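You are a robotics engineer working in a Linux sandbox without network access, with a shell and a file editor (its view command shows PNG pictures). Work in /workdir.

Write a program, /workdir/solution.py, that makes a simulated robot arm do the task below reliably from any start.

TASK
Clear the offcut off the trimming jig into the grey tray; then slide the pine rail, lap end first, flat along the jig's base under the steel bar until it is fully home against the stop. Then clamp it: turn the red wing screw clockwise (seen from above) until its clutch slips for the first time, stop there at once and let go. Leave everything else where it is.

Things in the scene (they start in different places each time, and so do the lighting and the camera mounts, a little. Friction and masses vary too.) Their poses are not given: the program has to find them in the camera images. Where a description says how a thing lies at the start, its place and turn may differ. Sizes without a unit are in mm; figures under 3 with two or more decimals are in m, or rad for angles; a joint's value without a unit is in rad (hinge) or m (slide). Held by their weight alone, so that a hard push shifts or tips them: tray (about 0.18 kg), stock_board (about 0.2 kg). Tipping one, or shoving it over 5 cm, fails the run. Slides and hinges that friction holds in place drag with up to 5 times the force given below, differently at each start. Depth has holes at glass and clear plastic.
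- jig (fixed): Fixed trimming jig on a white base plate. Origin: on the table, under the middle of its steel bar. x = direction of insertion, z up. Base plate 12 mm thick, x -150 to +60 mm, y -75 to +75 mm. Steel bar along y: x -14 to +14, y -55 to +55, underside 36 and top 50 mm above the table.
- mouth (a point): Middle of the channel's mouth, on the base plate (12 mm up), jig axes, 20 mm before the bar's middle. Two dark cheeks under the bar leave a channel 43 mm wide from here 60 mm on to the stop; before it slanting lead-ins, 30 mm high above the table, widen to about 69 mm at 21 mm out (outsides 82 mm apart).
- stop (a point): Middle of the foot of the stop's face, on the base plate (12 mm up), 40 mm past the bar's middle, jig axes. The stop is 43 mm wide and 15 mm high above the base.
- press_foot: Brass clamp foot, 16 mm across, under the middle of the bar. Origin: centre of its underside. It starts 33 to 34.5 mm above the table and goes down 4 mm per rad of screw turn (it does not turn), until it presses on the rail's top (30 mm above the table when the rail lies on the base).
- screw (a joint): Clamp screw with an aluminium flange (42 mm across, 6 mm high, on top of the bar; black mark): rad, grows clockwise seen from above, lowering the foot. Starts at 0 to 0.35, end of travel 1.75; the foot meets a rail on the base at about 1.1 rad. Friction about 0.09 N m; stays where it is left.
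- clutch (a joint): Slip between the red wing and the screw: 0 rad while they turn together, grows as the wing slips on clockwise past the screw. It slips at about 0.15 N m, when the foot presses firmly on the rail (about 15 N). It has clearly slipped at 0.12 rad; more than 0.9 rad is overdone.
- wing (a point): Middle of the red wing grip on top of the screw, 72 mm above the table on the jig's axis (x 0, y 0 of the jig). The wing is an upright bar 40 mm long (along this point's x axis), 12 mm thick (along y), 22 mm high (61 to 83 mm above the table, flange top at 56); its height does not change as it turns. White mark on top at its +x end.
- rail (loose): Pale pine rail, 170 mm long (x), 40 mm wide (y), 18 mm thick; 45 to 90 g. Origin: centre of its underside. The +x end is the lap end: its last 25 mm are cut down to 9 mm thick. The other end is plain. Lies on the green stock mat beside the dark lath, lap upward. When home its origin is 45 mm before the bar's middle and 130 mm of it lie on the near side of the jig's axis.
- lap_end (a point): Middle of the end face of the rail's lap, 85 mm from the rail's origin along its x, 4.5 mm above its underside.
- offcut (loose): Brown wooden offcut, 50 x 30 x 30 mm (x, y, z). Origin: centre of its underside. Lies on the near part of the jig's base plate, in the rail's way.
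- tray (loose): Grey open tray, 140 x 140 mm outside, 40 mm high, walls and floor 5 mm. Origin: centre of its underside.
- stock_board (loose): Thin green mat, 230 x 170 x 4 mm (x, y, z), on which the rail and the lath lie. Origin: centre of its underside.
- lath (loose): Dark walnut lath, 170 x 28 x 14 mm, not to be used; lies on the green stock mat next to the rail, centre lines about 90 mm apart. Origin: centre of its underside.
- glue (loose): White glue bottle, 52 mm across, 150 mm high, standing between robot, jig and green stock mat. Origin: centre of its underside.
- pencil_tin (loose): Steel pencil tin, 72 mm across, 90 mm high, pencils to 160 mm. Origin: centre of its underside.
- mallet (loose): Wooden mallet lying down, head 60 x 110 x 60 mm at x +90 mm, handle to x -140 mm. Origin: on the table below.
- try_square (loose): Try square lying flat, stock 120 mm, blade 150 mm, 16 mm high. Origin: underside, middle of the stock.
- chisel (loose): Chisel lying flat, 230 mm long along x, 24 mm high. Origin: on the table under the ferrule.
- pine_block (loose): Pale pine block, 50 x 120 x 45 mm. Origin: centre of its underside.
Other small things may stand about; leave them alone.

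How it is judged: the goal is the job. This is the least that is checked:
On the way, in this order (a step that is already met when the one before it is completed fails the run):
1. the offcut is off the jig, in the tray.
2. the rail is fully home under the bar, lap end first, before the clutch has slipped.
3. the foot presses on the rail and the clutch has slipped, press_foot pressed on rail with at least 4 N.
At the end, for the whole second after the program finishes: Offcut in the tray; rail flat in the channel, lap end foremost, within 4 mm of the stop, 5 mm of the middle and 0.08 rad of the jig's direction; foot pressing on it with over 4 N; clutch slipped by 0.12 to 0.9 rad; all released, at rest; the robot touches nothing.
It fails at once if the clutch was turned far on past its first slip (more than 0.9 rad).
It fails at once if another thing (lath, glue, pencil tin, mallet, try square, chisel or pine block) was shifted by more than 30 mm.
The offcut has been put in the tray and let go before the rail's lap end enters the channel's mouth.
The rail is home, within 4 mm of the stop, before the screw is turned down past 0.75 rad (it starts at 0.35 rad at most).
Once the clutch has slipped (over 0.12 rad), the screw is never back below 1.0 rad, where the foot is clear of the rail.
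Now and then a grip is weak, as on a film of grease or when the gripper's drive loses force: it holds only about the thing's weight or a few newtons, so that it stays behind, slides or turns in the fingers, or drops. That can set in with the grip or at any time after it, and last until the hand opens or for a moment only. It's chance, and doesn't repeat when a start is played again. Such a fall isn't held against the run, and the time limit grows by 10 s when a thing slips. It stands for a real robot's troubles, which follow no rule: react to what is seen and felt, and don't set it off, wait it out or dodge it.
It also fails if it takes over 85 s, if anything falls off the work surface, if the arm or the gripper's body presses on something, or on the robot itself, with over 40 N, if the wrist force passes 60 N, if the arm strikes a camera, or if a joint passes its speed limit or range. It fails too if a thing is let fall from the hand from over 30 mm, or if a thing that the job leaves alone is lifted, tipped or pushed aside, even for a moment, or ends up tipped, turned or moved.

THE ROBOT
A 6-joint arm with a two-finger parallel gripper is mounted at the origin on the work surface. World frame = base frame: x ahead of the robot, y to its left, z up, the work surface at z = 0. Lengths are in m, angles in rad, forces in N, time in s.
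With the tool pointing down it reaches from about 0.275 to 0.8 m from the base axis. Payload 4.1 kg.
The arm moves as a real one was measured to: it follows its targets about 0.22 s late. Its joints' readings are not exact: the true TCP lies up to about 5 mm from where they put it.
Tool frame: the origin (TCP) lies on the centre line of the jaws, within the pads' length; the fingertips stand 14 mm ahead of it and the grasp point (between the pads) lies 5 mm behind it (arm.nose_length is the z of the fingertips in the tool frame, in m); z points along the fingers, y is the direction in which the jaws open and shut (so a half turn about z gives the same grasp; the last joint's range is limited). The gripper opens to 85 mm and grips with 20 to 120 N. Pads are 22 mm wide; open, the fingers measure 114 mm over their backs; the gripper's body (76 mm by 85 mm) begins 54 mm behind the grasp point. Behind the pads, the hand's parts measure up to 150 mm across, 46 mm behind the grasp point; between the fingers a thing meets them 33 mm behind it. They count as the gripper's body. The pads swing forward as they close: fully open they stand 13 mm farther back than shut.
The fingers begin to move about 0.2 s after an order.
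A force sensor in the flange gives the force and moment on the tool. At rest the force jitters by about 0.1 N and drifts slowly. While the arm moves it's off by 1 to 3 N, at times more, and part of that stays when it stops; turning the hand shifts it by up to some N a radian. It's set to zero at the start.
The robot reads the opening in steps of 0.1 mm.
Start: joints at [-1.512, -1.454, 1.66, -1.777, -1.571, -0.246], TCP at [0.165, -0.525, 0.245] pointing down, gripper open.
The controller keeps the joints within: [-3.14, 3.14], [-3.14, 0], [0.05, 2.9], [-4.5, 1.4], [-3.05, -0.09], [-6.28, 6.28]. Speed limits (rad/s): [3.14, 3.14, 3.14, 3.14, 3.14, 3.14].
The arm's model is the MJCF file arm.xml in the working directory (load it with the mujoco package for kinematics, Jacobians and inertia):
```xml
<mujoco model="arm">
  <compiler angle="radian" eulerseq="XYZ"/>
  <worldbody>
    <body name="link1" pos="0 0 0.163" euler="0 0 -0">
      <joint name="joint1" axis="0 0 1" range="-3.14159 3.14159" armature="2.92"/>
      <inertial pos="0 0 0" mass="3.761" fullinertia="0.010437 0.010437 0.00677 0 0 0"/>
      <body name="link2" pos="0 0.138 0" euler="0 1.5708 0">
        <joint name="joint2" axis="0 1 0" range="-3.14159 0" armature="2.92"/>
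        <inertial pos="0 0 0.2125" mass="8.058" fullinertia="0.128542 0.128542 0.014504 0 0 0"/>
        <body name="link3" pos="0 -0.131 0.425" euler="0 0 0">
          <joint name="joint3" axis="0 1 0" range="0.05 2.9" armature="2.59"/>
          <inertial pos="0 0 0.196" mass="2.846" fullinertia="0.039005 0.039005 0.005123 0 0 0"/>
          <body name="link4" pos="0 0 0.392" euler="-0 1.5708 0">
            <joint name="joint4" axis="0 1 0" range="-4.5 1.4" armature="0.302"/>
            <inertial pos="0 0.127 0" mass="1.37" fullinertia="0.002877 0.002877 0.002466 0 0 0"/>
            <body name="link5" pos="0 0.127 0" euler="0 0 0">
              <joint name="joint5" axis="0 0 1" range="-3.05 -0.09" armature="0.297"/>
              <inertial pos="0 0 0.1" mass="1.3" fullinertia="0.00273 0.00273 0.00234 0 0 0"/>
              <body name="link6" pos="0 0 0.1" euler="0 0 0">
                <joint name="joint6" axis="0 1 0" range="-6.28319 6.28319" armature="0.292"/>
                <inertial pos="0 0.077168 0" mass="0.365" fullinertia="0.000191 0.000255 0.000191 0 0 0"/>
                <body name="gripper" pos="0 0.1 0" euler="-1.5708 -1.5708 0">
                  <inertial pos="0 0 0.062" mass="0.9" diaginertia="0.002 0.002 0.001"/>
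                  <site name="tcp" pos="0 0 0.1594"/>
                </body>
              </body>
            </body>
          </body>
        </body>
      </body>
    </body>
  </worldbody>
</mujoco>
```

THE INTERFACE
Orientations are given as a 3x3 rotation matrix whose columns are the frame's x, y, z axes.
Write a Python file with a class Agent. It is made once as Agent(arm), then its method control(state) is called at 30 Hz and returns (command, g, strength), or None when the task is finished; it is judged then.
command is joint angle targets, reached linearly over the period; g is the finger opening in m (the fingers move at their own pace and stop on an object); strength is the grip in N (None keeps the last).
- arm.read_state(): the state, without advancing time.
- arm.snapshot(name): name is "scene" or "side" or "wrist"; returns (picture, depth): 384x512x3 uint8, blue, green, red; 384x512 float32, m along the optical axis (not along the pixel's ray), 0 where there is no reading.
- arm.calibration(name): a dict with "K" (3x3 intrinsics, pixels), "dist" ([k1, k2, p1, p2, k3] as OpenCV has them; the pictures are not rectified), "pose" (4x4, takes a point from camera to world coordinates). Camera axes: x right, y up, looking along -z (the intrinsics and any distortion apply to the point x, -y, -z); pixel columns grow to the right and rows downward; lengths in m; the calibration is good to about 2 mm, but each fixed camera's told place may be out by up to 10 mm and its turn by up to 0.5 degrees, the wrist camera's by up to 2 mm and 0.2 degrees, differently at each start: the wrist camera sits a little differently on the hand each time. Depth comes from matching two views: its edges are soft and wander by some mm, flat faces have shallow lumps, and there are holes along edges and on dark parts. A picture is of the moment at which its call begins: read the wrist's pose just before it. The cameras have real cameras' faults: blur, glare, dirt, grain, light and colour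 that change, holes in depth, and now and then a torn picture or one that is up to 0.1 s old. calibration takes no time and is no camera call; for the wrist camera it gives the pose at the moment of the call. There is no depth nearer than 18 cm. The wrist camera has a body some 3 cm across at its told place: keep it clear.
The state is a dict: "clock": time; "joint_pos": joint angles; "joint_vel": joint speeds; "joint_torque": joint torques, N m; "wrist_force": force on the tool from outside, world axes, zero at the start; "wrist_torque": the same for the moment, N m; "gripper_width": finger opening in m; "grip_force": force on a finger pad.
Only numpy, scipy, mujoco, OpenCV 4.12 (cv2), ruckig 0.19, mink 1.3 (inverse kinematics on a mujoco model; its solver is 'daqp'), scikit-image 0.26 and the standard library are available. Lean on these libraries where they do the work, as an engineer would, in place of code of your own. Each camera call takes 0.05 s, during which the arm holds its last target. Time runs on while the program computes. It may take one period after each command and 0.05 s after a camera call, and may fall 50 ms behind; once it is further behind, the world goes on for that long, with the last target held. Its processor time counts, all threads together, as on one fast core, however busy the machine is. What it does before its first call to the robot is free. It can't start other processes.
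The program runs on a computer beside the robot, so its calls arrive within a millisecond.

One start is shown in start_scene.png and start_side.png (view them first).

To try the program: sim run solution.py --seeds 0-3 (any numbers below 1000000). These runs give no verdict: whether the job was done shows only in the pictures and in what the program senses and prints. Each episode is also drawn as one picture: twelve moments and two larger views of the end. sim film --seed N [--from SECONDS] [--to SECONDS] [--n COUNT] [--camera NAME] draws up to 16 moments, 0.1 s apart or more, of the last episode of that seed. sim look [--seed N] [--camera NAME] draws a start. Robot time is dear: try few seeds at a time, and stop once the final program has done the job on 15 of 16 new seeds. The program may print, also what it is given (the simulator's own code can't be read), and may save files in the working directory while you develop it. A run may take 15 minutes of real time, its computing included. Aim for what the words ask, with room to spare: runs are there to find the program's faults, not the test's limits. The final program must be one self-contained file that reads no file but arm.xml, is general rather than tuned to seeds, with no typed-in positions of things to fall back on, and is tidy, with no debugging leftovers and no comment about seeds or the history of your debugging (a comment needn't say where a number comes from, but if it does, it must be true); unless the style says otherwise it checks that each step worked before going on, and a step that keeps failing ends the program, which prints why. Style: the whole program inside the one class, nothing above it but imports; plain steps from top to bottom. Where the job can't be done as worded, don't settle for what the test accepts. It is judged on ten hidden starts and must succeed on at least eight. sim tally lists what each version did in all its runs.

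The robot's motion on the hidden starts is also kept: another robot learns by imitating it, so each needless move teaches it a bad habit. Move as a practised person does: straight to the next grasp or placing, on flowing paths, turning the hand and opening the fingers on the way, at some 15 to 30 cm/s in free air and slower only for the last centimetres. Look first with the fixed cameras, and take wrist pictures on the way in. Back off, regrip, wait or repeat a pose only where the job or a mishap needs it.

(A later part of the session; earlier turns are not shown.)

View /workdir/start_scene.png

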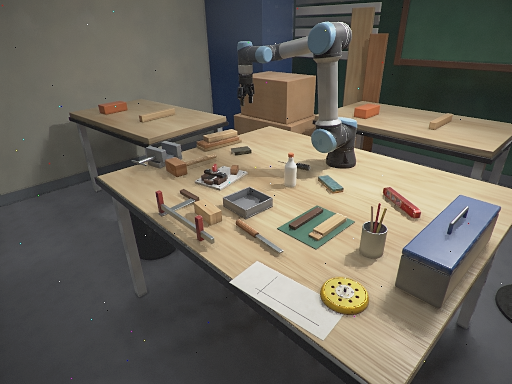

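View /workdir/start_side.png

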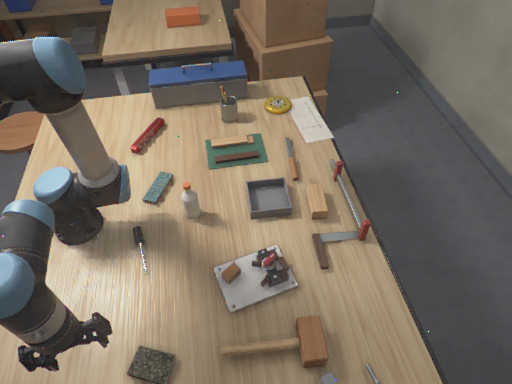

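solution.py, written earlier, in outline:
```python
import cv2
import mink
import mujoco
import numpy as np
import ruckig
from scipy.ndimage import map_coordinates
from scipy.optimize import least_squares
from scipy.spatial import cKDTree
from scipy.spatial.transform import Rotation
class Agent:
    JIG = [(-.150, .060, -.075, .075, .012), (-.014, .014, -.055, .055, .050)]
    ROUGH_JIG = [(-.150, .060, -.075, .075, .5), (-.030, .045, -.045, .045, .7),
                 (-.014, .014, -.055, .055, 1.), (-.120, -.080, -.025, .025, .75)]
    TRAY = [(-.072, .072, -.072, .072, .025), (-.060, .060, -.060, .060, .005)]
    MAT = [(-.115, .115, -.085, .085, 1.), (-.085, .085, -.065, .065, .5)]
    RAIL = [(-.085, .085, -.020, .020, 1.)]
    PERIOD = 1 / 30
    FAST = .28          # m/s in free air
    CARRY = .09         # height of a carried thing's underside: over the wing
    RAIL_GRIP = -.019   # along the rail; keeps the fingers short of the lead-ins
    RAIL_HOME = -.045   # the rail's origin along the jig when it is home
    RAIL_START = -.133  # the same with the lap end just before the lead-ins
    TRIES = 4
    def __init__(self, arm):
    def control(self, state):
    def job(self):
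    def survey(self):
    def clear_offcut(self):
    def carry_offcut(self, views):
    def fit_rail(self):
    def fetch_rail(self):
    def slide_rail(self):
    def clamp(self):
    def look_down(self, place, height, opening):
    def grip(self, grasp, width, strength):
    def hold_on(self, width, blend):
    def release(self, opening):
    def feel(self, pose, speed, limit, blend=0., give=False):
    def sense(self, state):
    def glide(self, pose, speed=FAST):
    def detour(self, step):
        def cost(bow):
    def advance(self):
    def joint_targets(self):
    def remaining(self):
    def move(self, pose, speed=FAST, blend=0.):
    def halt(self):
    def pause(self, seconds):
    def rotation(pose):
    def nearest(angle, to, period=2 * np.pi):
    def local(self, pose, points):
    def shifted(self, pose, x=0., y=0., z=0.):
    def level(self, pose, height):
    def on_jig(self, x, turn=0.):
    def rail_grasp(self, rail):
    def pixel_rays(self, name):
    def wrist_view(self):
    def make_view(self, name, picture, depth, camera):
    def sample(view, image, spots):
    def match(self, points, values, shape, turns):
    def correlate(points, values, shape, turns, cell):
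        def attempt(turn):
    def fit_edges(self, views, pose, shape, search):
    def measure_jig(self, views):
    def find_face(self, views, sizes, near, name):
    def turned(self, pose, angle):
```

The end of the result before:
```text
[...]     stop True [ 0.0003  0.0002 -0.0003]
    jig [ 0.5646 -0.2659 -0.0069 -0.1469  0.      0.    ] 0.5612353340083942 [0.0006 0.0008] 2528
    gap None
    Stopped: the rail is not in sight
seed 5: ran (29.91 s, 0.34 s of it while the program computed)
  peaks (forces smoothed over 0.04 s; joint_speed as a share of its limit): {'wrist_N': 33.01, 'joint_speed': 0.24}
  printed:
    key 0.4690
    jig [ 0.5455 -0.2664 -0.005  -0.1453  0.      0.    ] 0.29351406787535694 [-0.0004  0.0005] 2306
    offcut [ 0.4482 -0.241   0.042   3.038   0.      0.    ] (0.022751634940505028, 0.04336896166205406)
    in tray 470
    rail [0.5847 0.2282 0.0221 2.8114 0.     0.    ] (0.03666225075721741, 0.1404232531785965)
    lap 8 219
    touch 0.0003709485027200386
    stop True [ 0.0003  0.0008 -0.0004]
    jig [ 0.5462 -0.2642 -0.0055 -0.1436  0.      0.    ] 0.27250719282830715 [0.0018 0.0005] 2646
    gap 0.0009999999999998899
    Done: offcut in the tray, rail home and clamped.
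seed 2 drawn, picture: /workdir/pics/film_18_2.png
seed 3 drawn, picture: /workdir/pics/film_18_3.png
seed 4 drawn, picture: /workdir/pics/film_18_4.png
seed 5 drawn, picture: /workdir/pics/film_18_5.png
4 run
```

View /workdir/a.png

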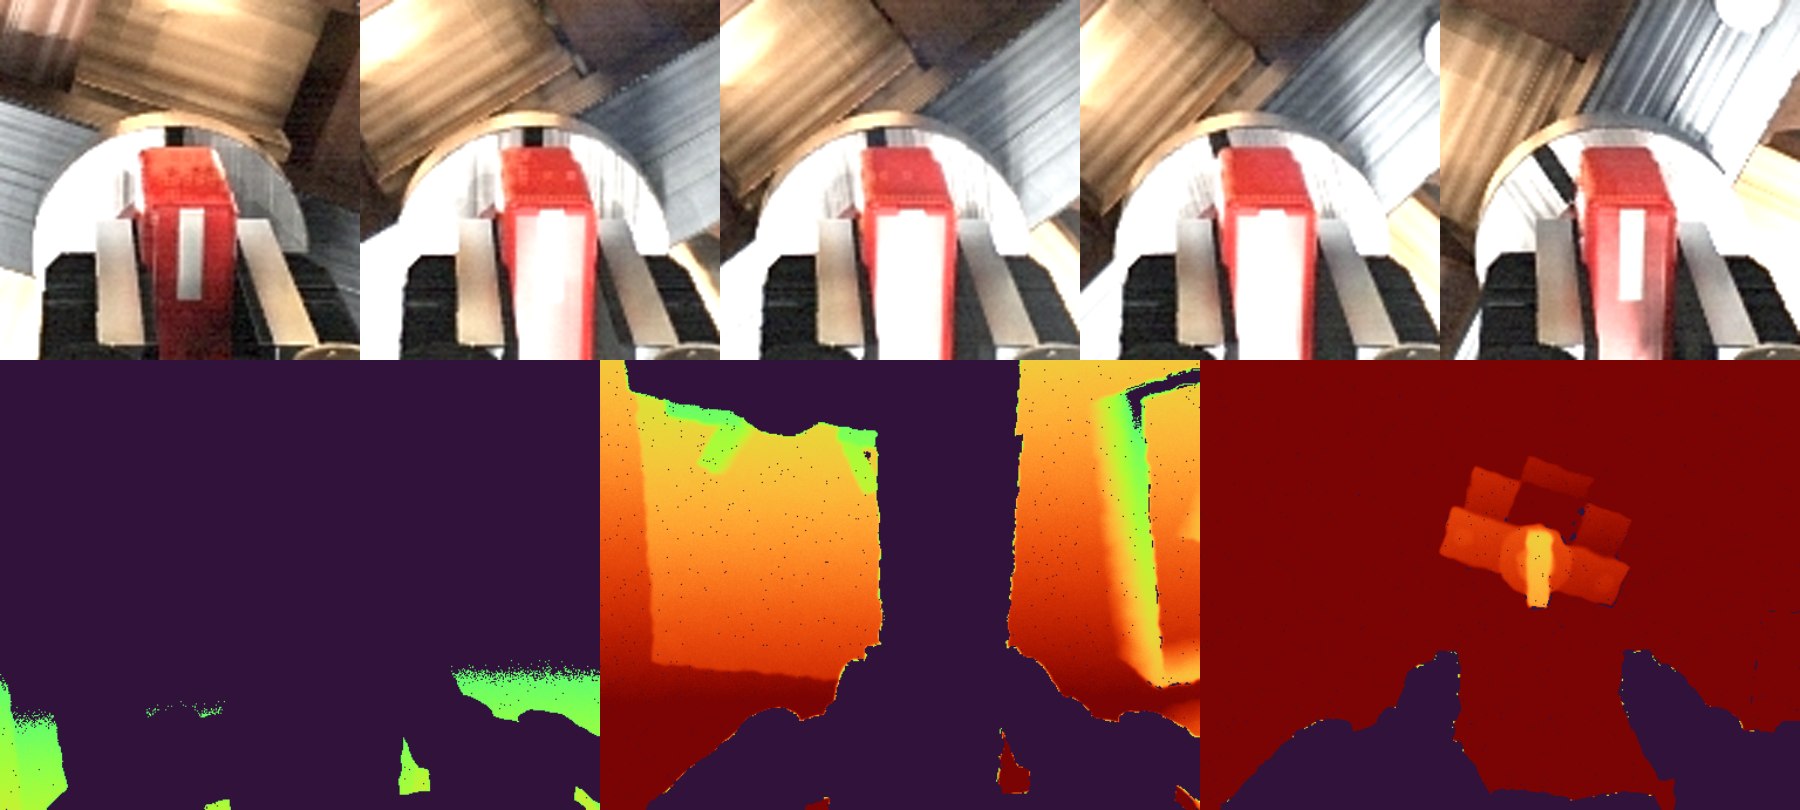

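```bash
cd /workdir; python pl.py 0.5036 11 23; cp a.png c.png; cp b.png d.png;  python pl.py 0.4690 13 29
```

View /workdir/c.png

View /workdir/d.png

View /workdir/a.png

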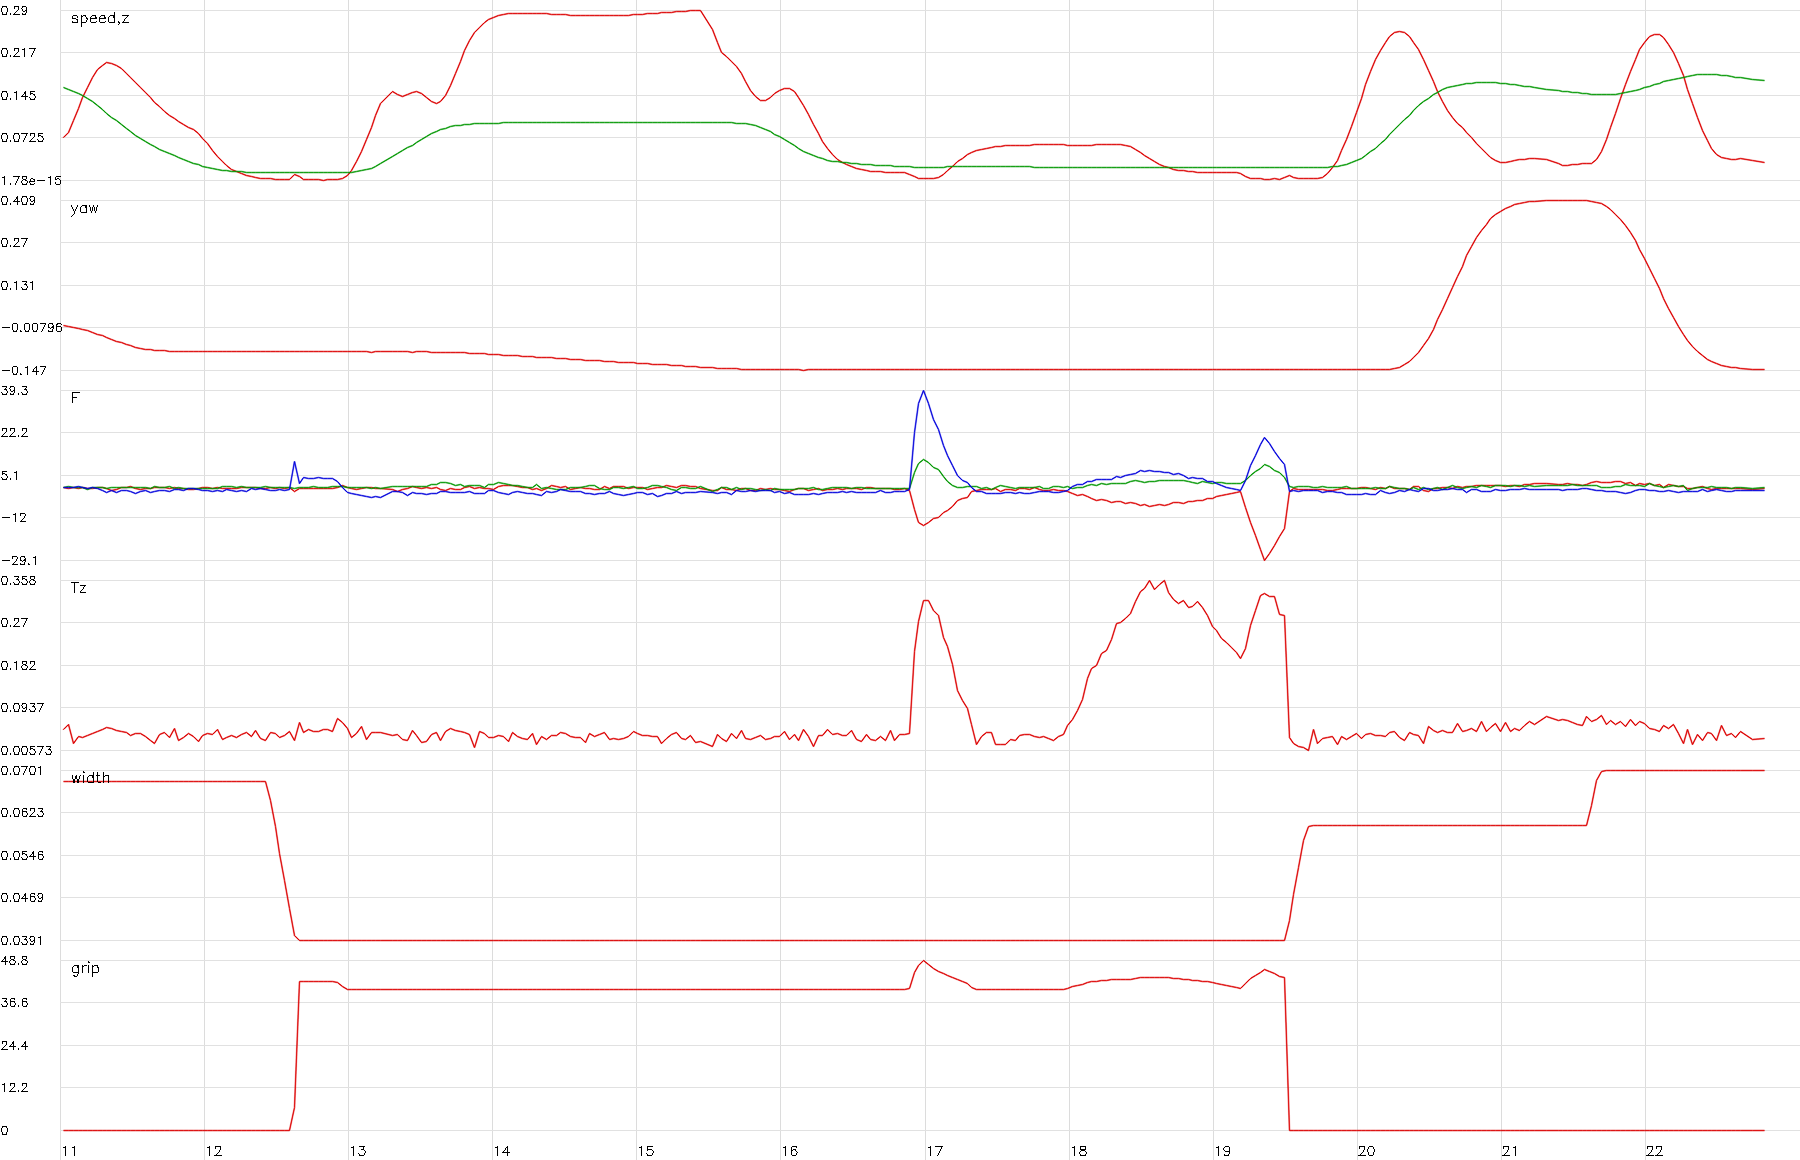

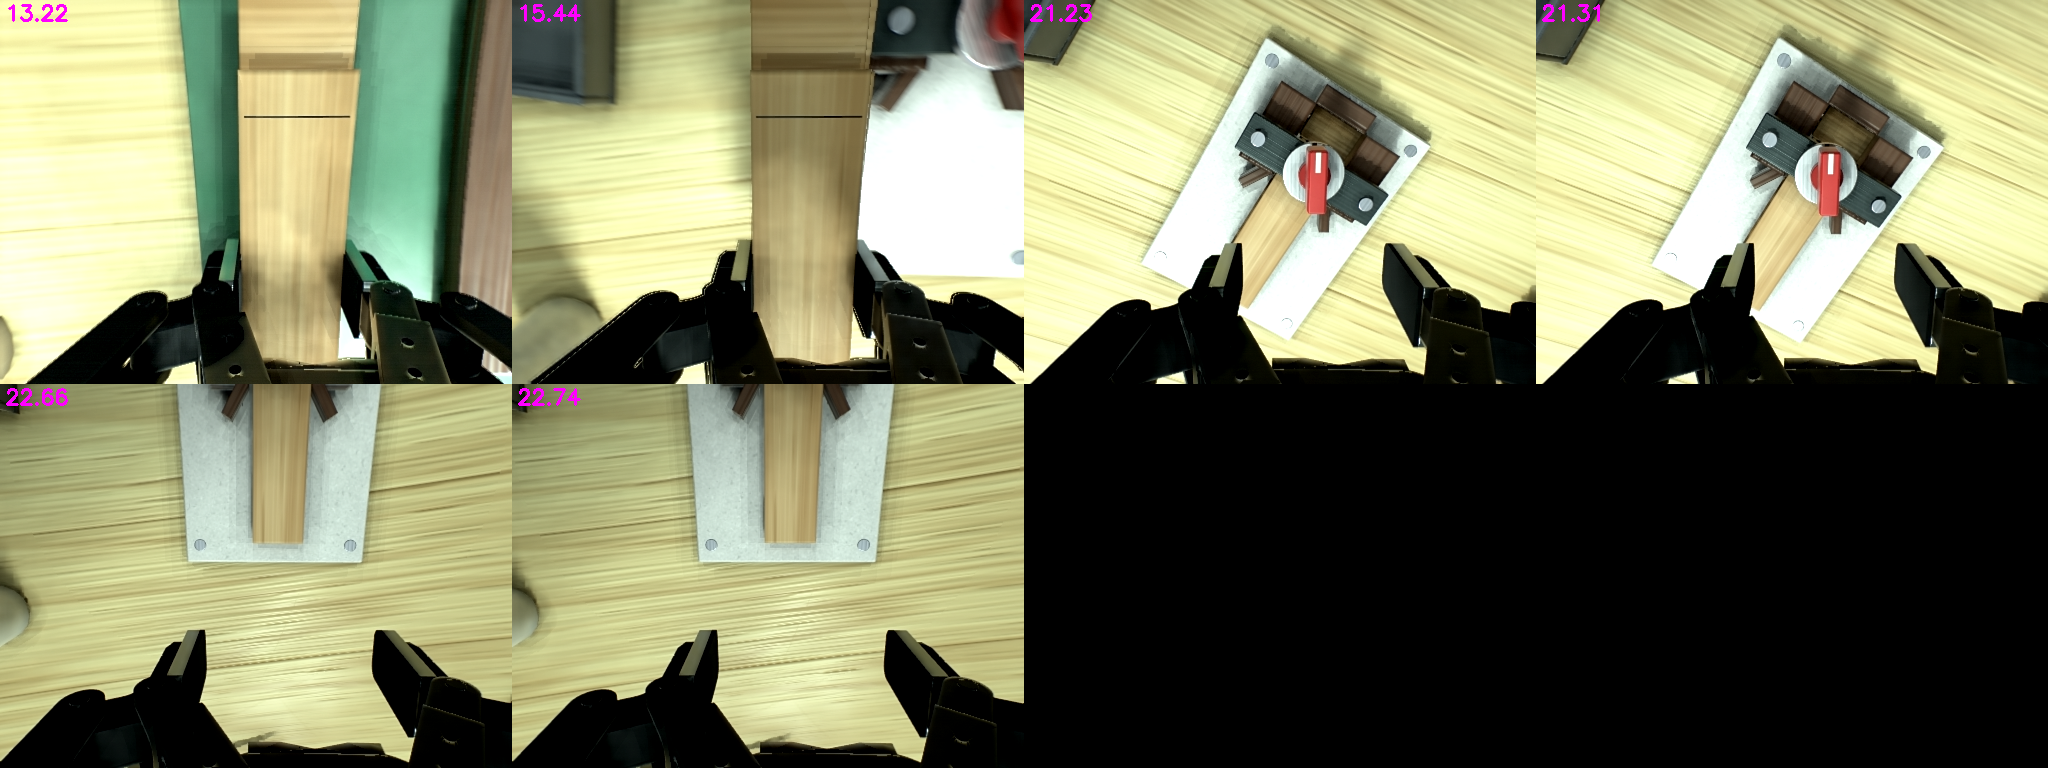

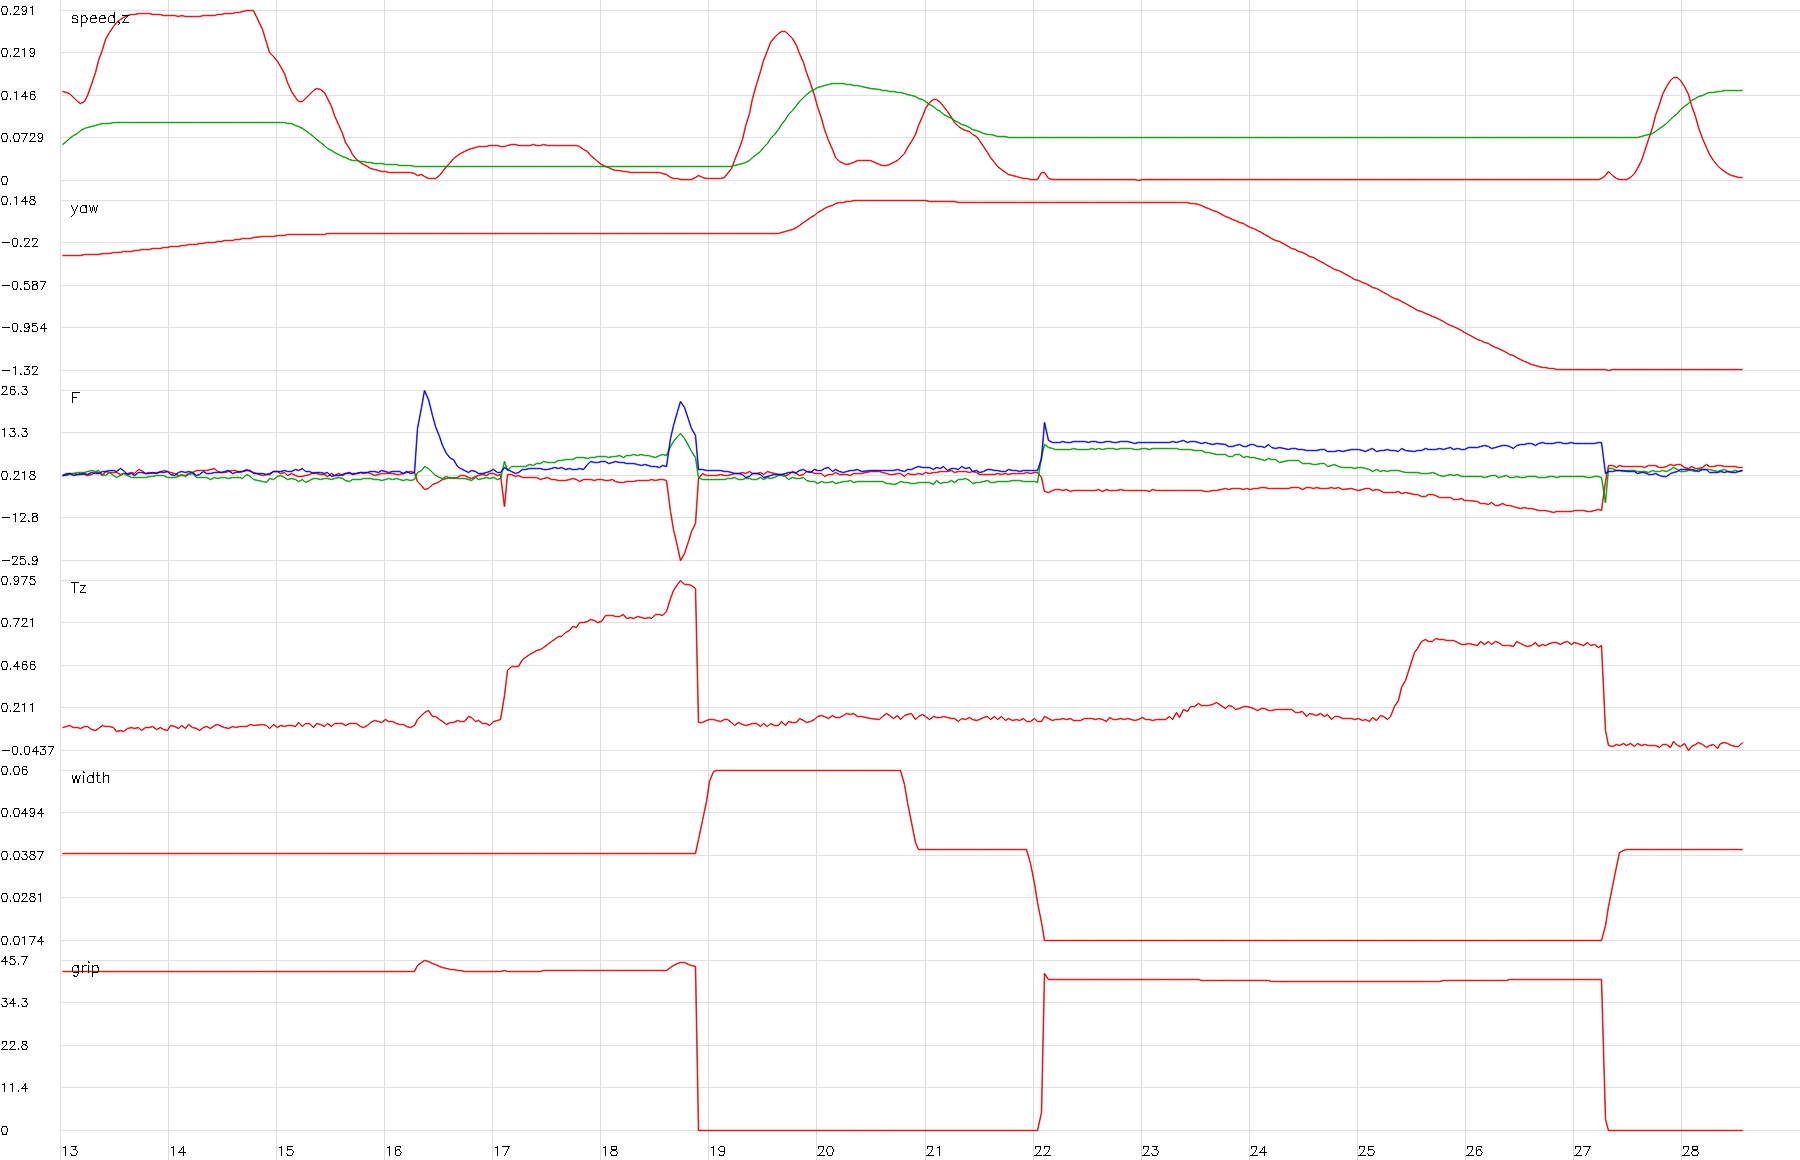

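```bash
cd /workdir; cat > off.py <<'E'
import pickle,numpy as np,cv2,glob
from solution import Agent
np.set_printoptions(precision=4,suppress=True,linewidth=200)
def load(k):
    D=pickle.load(open(f'logs/{k}.pk','rb'))
    class Fake:
        nose_length=.014
        def read_state(s): return D['log'][0]
        def calibration(s,n): return [p for p in D['pics'] if p[0]==n][0][4]
    a=Agent(Fake());a.jig=D['jig'].copy();a.floor=D['floor']
    W=[p for p in D['pics'] if p[0]=='wrist']
    def view(i):
        p=W[i];l=min(D['log'],key=lambda l:abs(l['clock']-p[1]));a.pose=l['pose'];a.state=l
        a.arm.calibration=lambda n:p[4];a.arm.snapshot=lambda n:(p[2],p[3])
        return a.wrist_view()
    return a,D,W,view
E
cat > t2.py <<'E'
from off import *
for k in ['0.4885','0.4856','0.4680','0.5036','0.4690']:
    a,D,W,view=load(k)
    v=view(8);S=a.local(a.on_jig(0)*[1,1,0,1,1,1],v['points'].reshape(-1,3));a.measure_jig([v]);S=a.local(a.on_jig(0,a.wing_turn)*[1,1,0,1,1,1],v['points'].reshape(-1,3))
    print(np.array([np.median(S[(abs(S[:,0])<.003)&(abs(S[:,1]-y)<.001),2]) for y in np.arange(.0,.02,.002)]))
    v=view(6);T=W[6][4]['pose'];v['turn']=T[:3,:3];v['place']=T[:3,3]
    y=np.arange(-.035,.035,.0002)
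    out=[]
    for x in np.arange(.025,.1,.01):
        pts=np.c_[y*0+x,y,y*0+.002]@a.rotation(a.pose).T+a.pose[:3]
        h=a.sample(v,(v['depth']>0).astype('f4'),pts)>.5
        r=y[h&(y<0)];l=y[h&(y>0)]
        out.append('%.1f/%.1f'%(1e3*(l.min()-r.max()),500*(l.min()+r.max())) if len(r) and len(l) else '-')
    print(k,out)
E
python t2.py 2>&1 | grep -v Warn
```

```text
jig [ 0.6118  0.2391 -0.0049 -0.3054  0.      0.    ] 0.32225206792074923 [0.0018 0.0009] 1221
[0.0834 0.0833 0.083  0.0723 0.0642 0.0619 0.0566 0.0562 0.0561 0.0563]
0.4885 ['40.2/-0.5', '41.6/-0.2', '41.0/-0.7', '40.4/-0.2', '41.0/-0.1', '41.0/-0.1', '-', '-']
jig [ 0.6203  0.2197 -0.0074 -0.2608  0.      0.    ] 0.5781958740810769 [0.001 0.001] 1287
[0.0836 0.0835 0.0826 0.0701 0.0638 0.0601 0.0561 0.0563 0.0562 0.0564]
0.4856 ['41.6/-0.6', '40.4/-0.4', '41.6/-0.4', '40.6/-0.1', '41.0/-0.1', '41.2/-0.0', '38.0/1.0', '38.4/0.8']
jig [ 0.5359 -0.2277 -0.0028  0.0363  0.      0.    ] 0.468784168884675 [0.0007 0.0007] 1361
[0.0833 0.0832 0.0829 0.0768 0.0644 0.0618 0.057  0.0563 0.0562 0.0562]
0.4680 ['41.4/-0.3', '41.2/-0.0', '41.6/0.6', '41.0/-0.7', '-', '41.6/-0.2', '38.4/0.8', '38.0/1.0']
jig [ 0.5645 -0.2659 -0.0063 -0.1473  0.      0.    ] 0.5699882546580284 [0.0006 0.0008] 1290
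[0.0833 0.0834 0.0831 0.072  0.0644 0.0632 0.0572 0.0566 0.0568 0.0566]
0.5036 ['41.2/0.2', '40.4/-0.0', '41.0/-0.1', '41.0/-0.3', '41.4/0.1', '40.6/-0.1', '-', '-']
jig [ 0.5462 -0.2642 -0.0055 -0.1436  0.      0.    ] 0.2787587909625926 [0.0019 0.0005] 1340
[0.0829 0.0831 0.0828 0.0728 0.0647 0.0627 0.0567 0.0563 0.0565 0.0565]
0.4690 ['41.2/-1.0', '40.8/-1.0', '40.4/-0.8', '41.4/-1.1', '41.4/-1.3', '40.8/-1.2', '-', '-']
```

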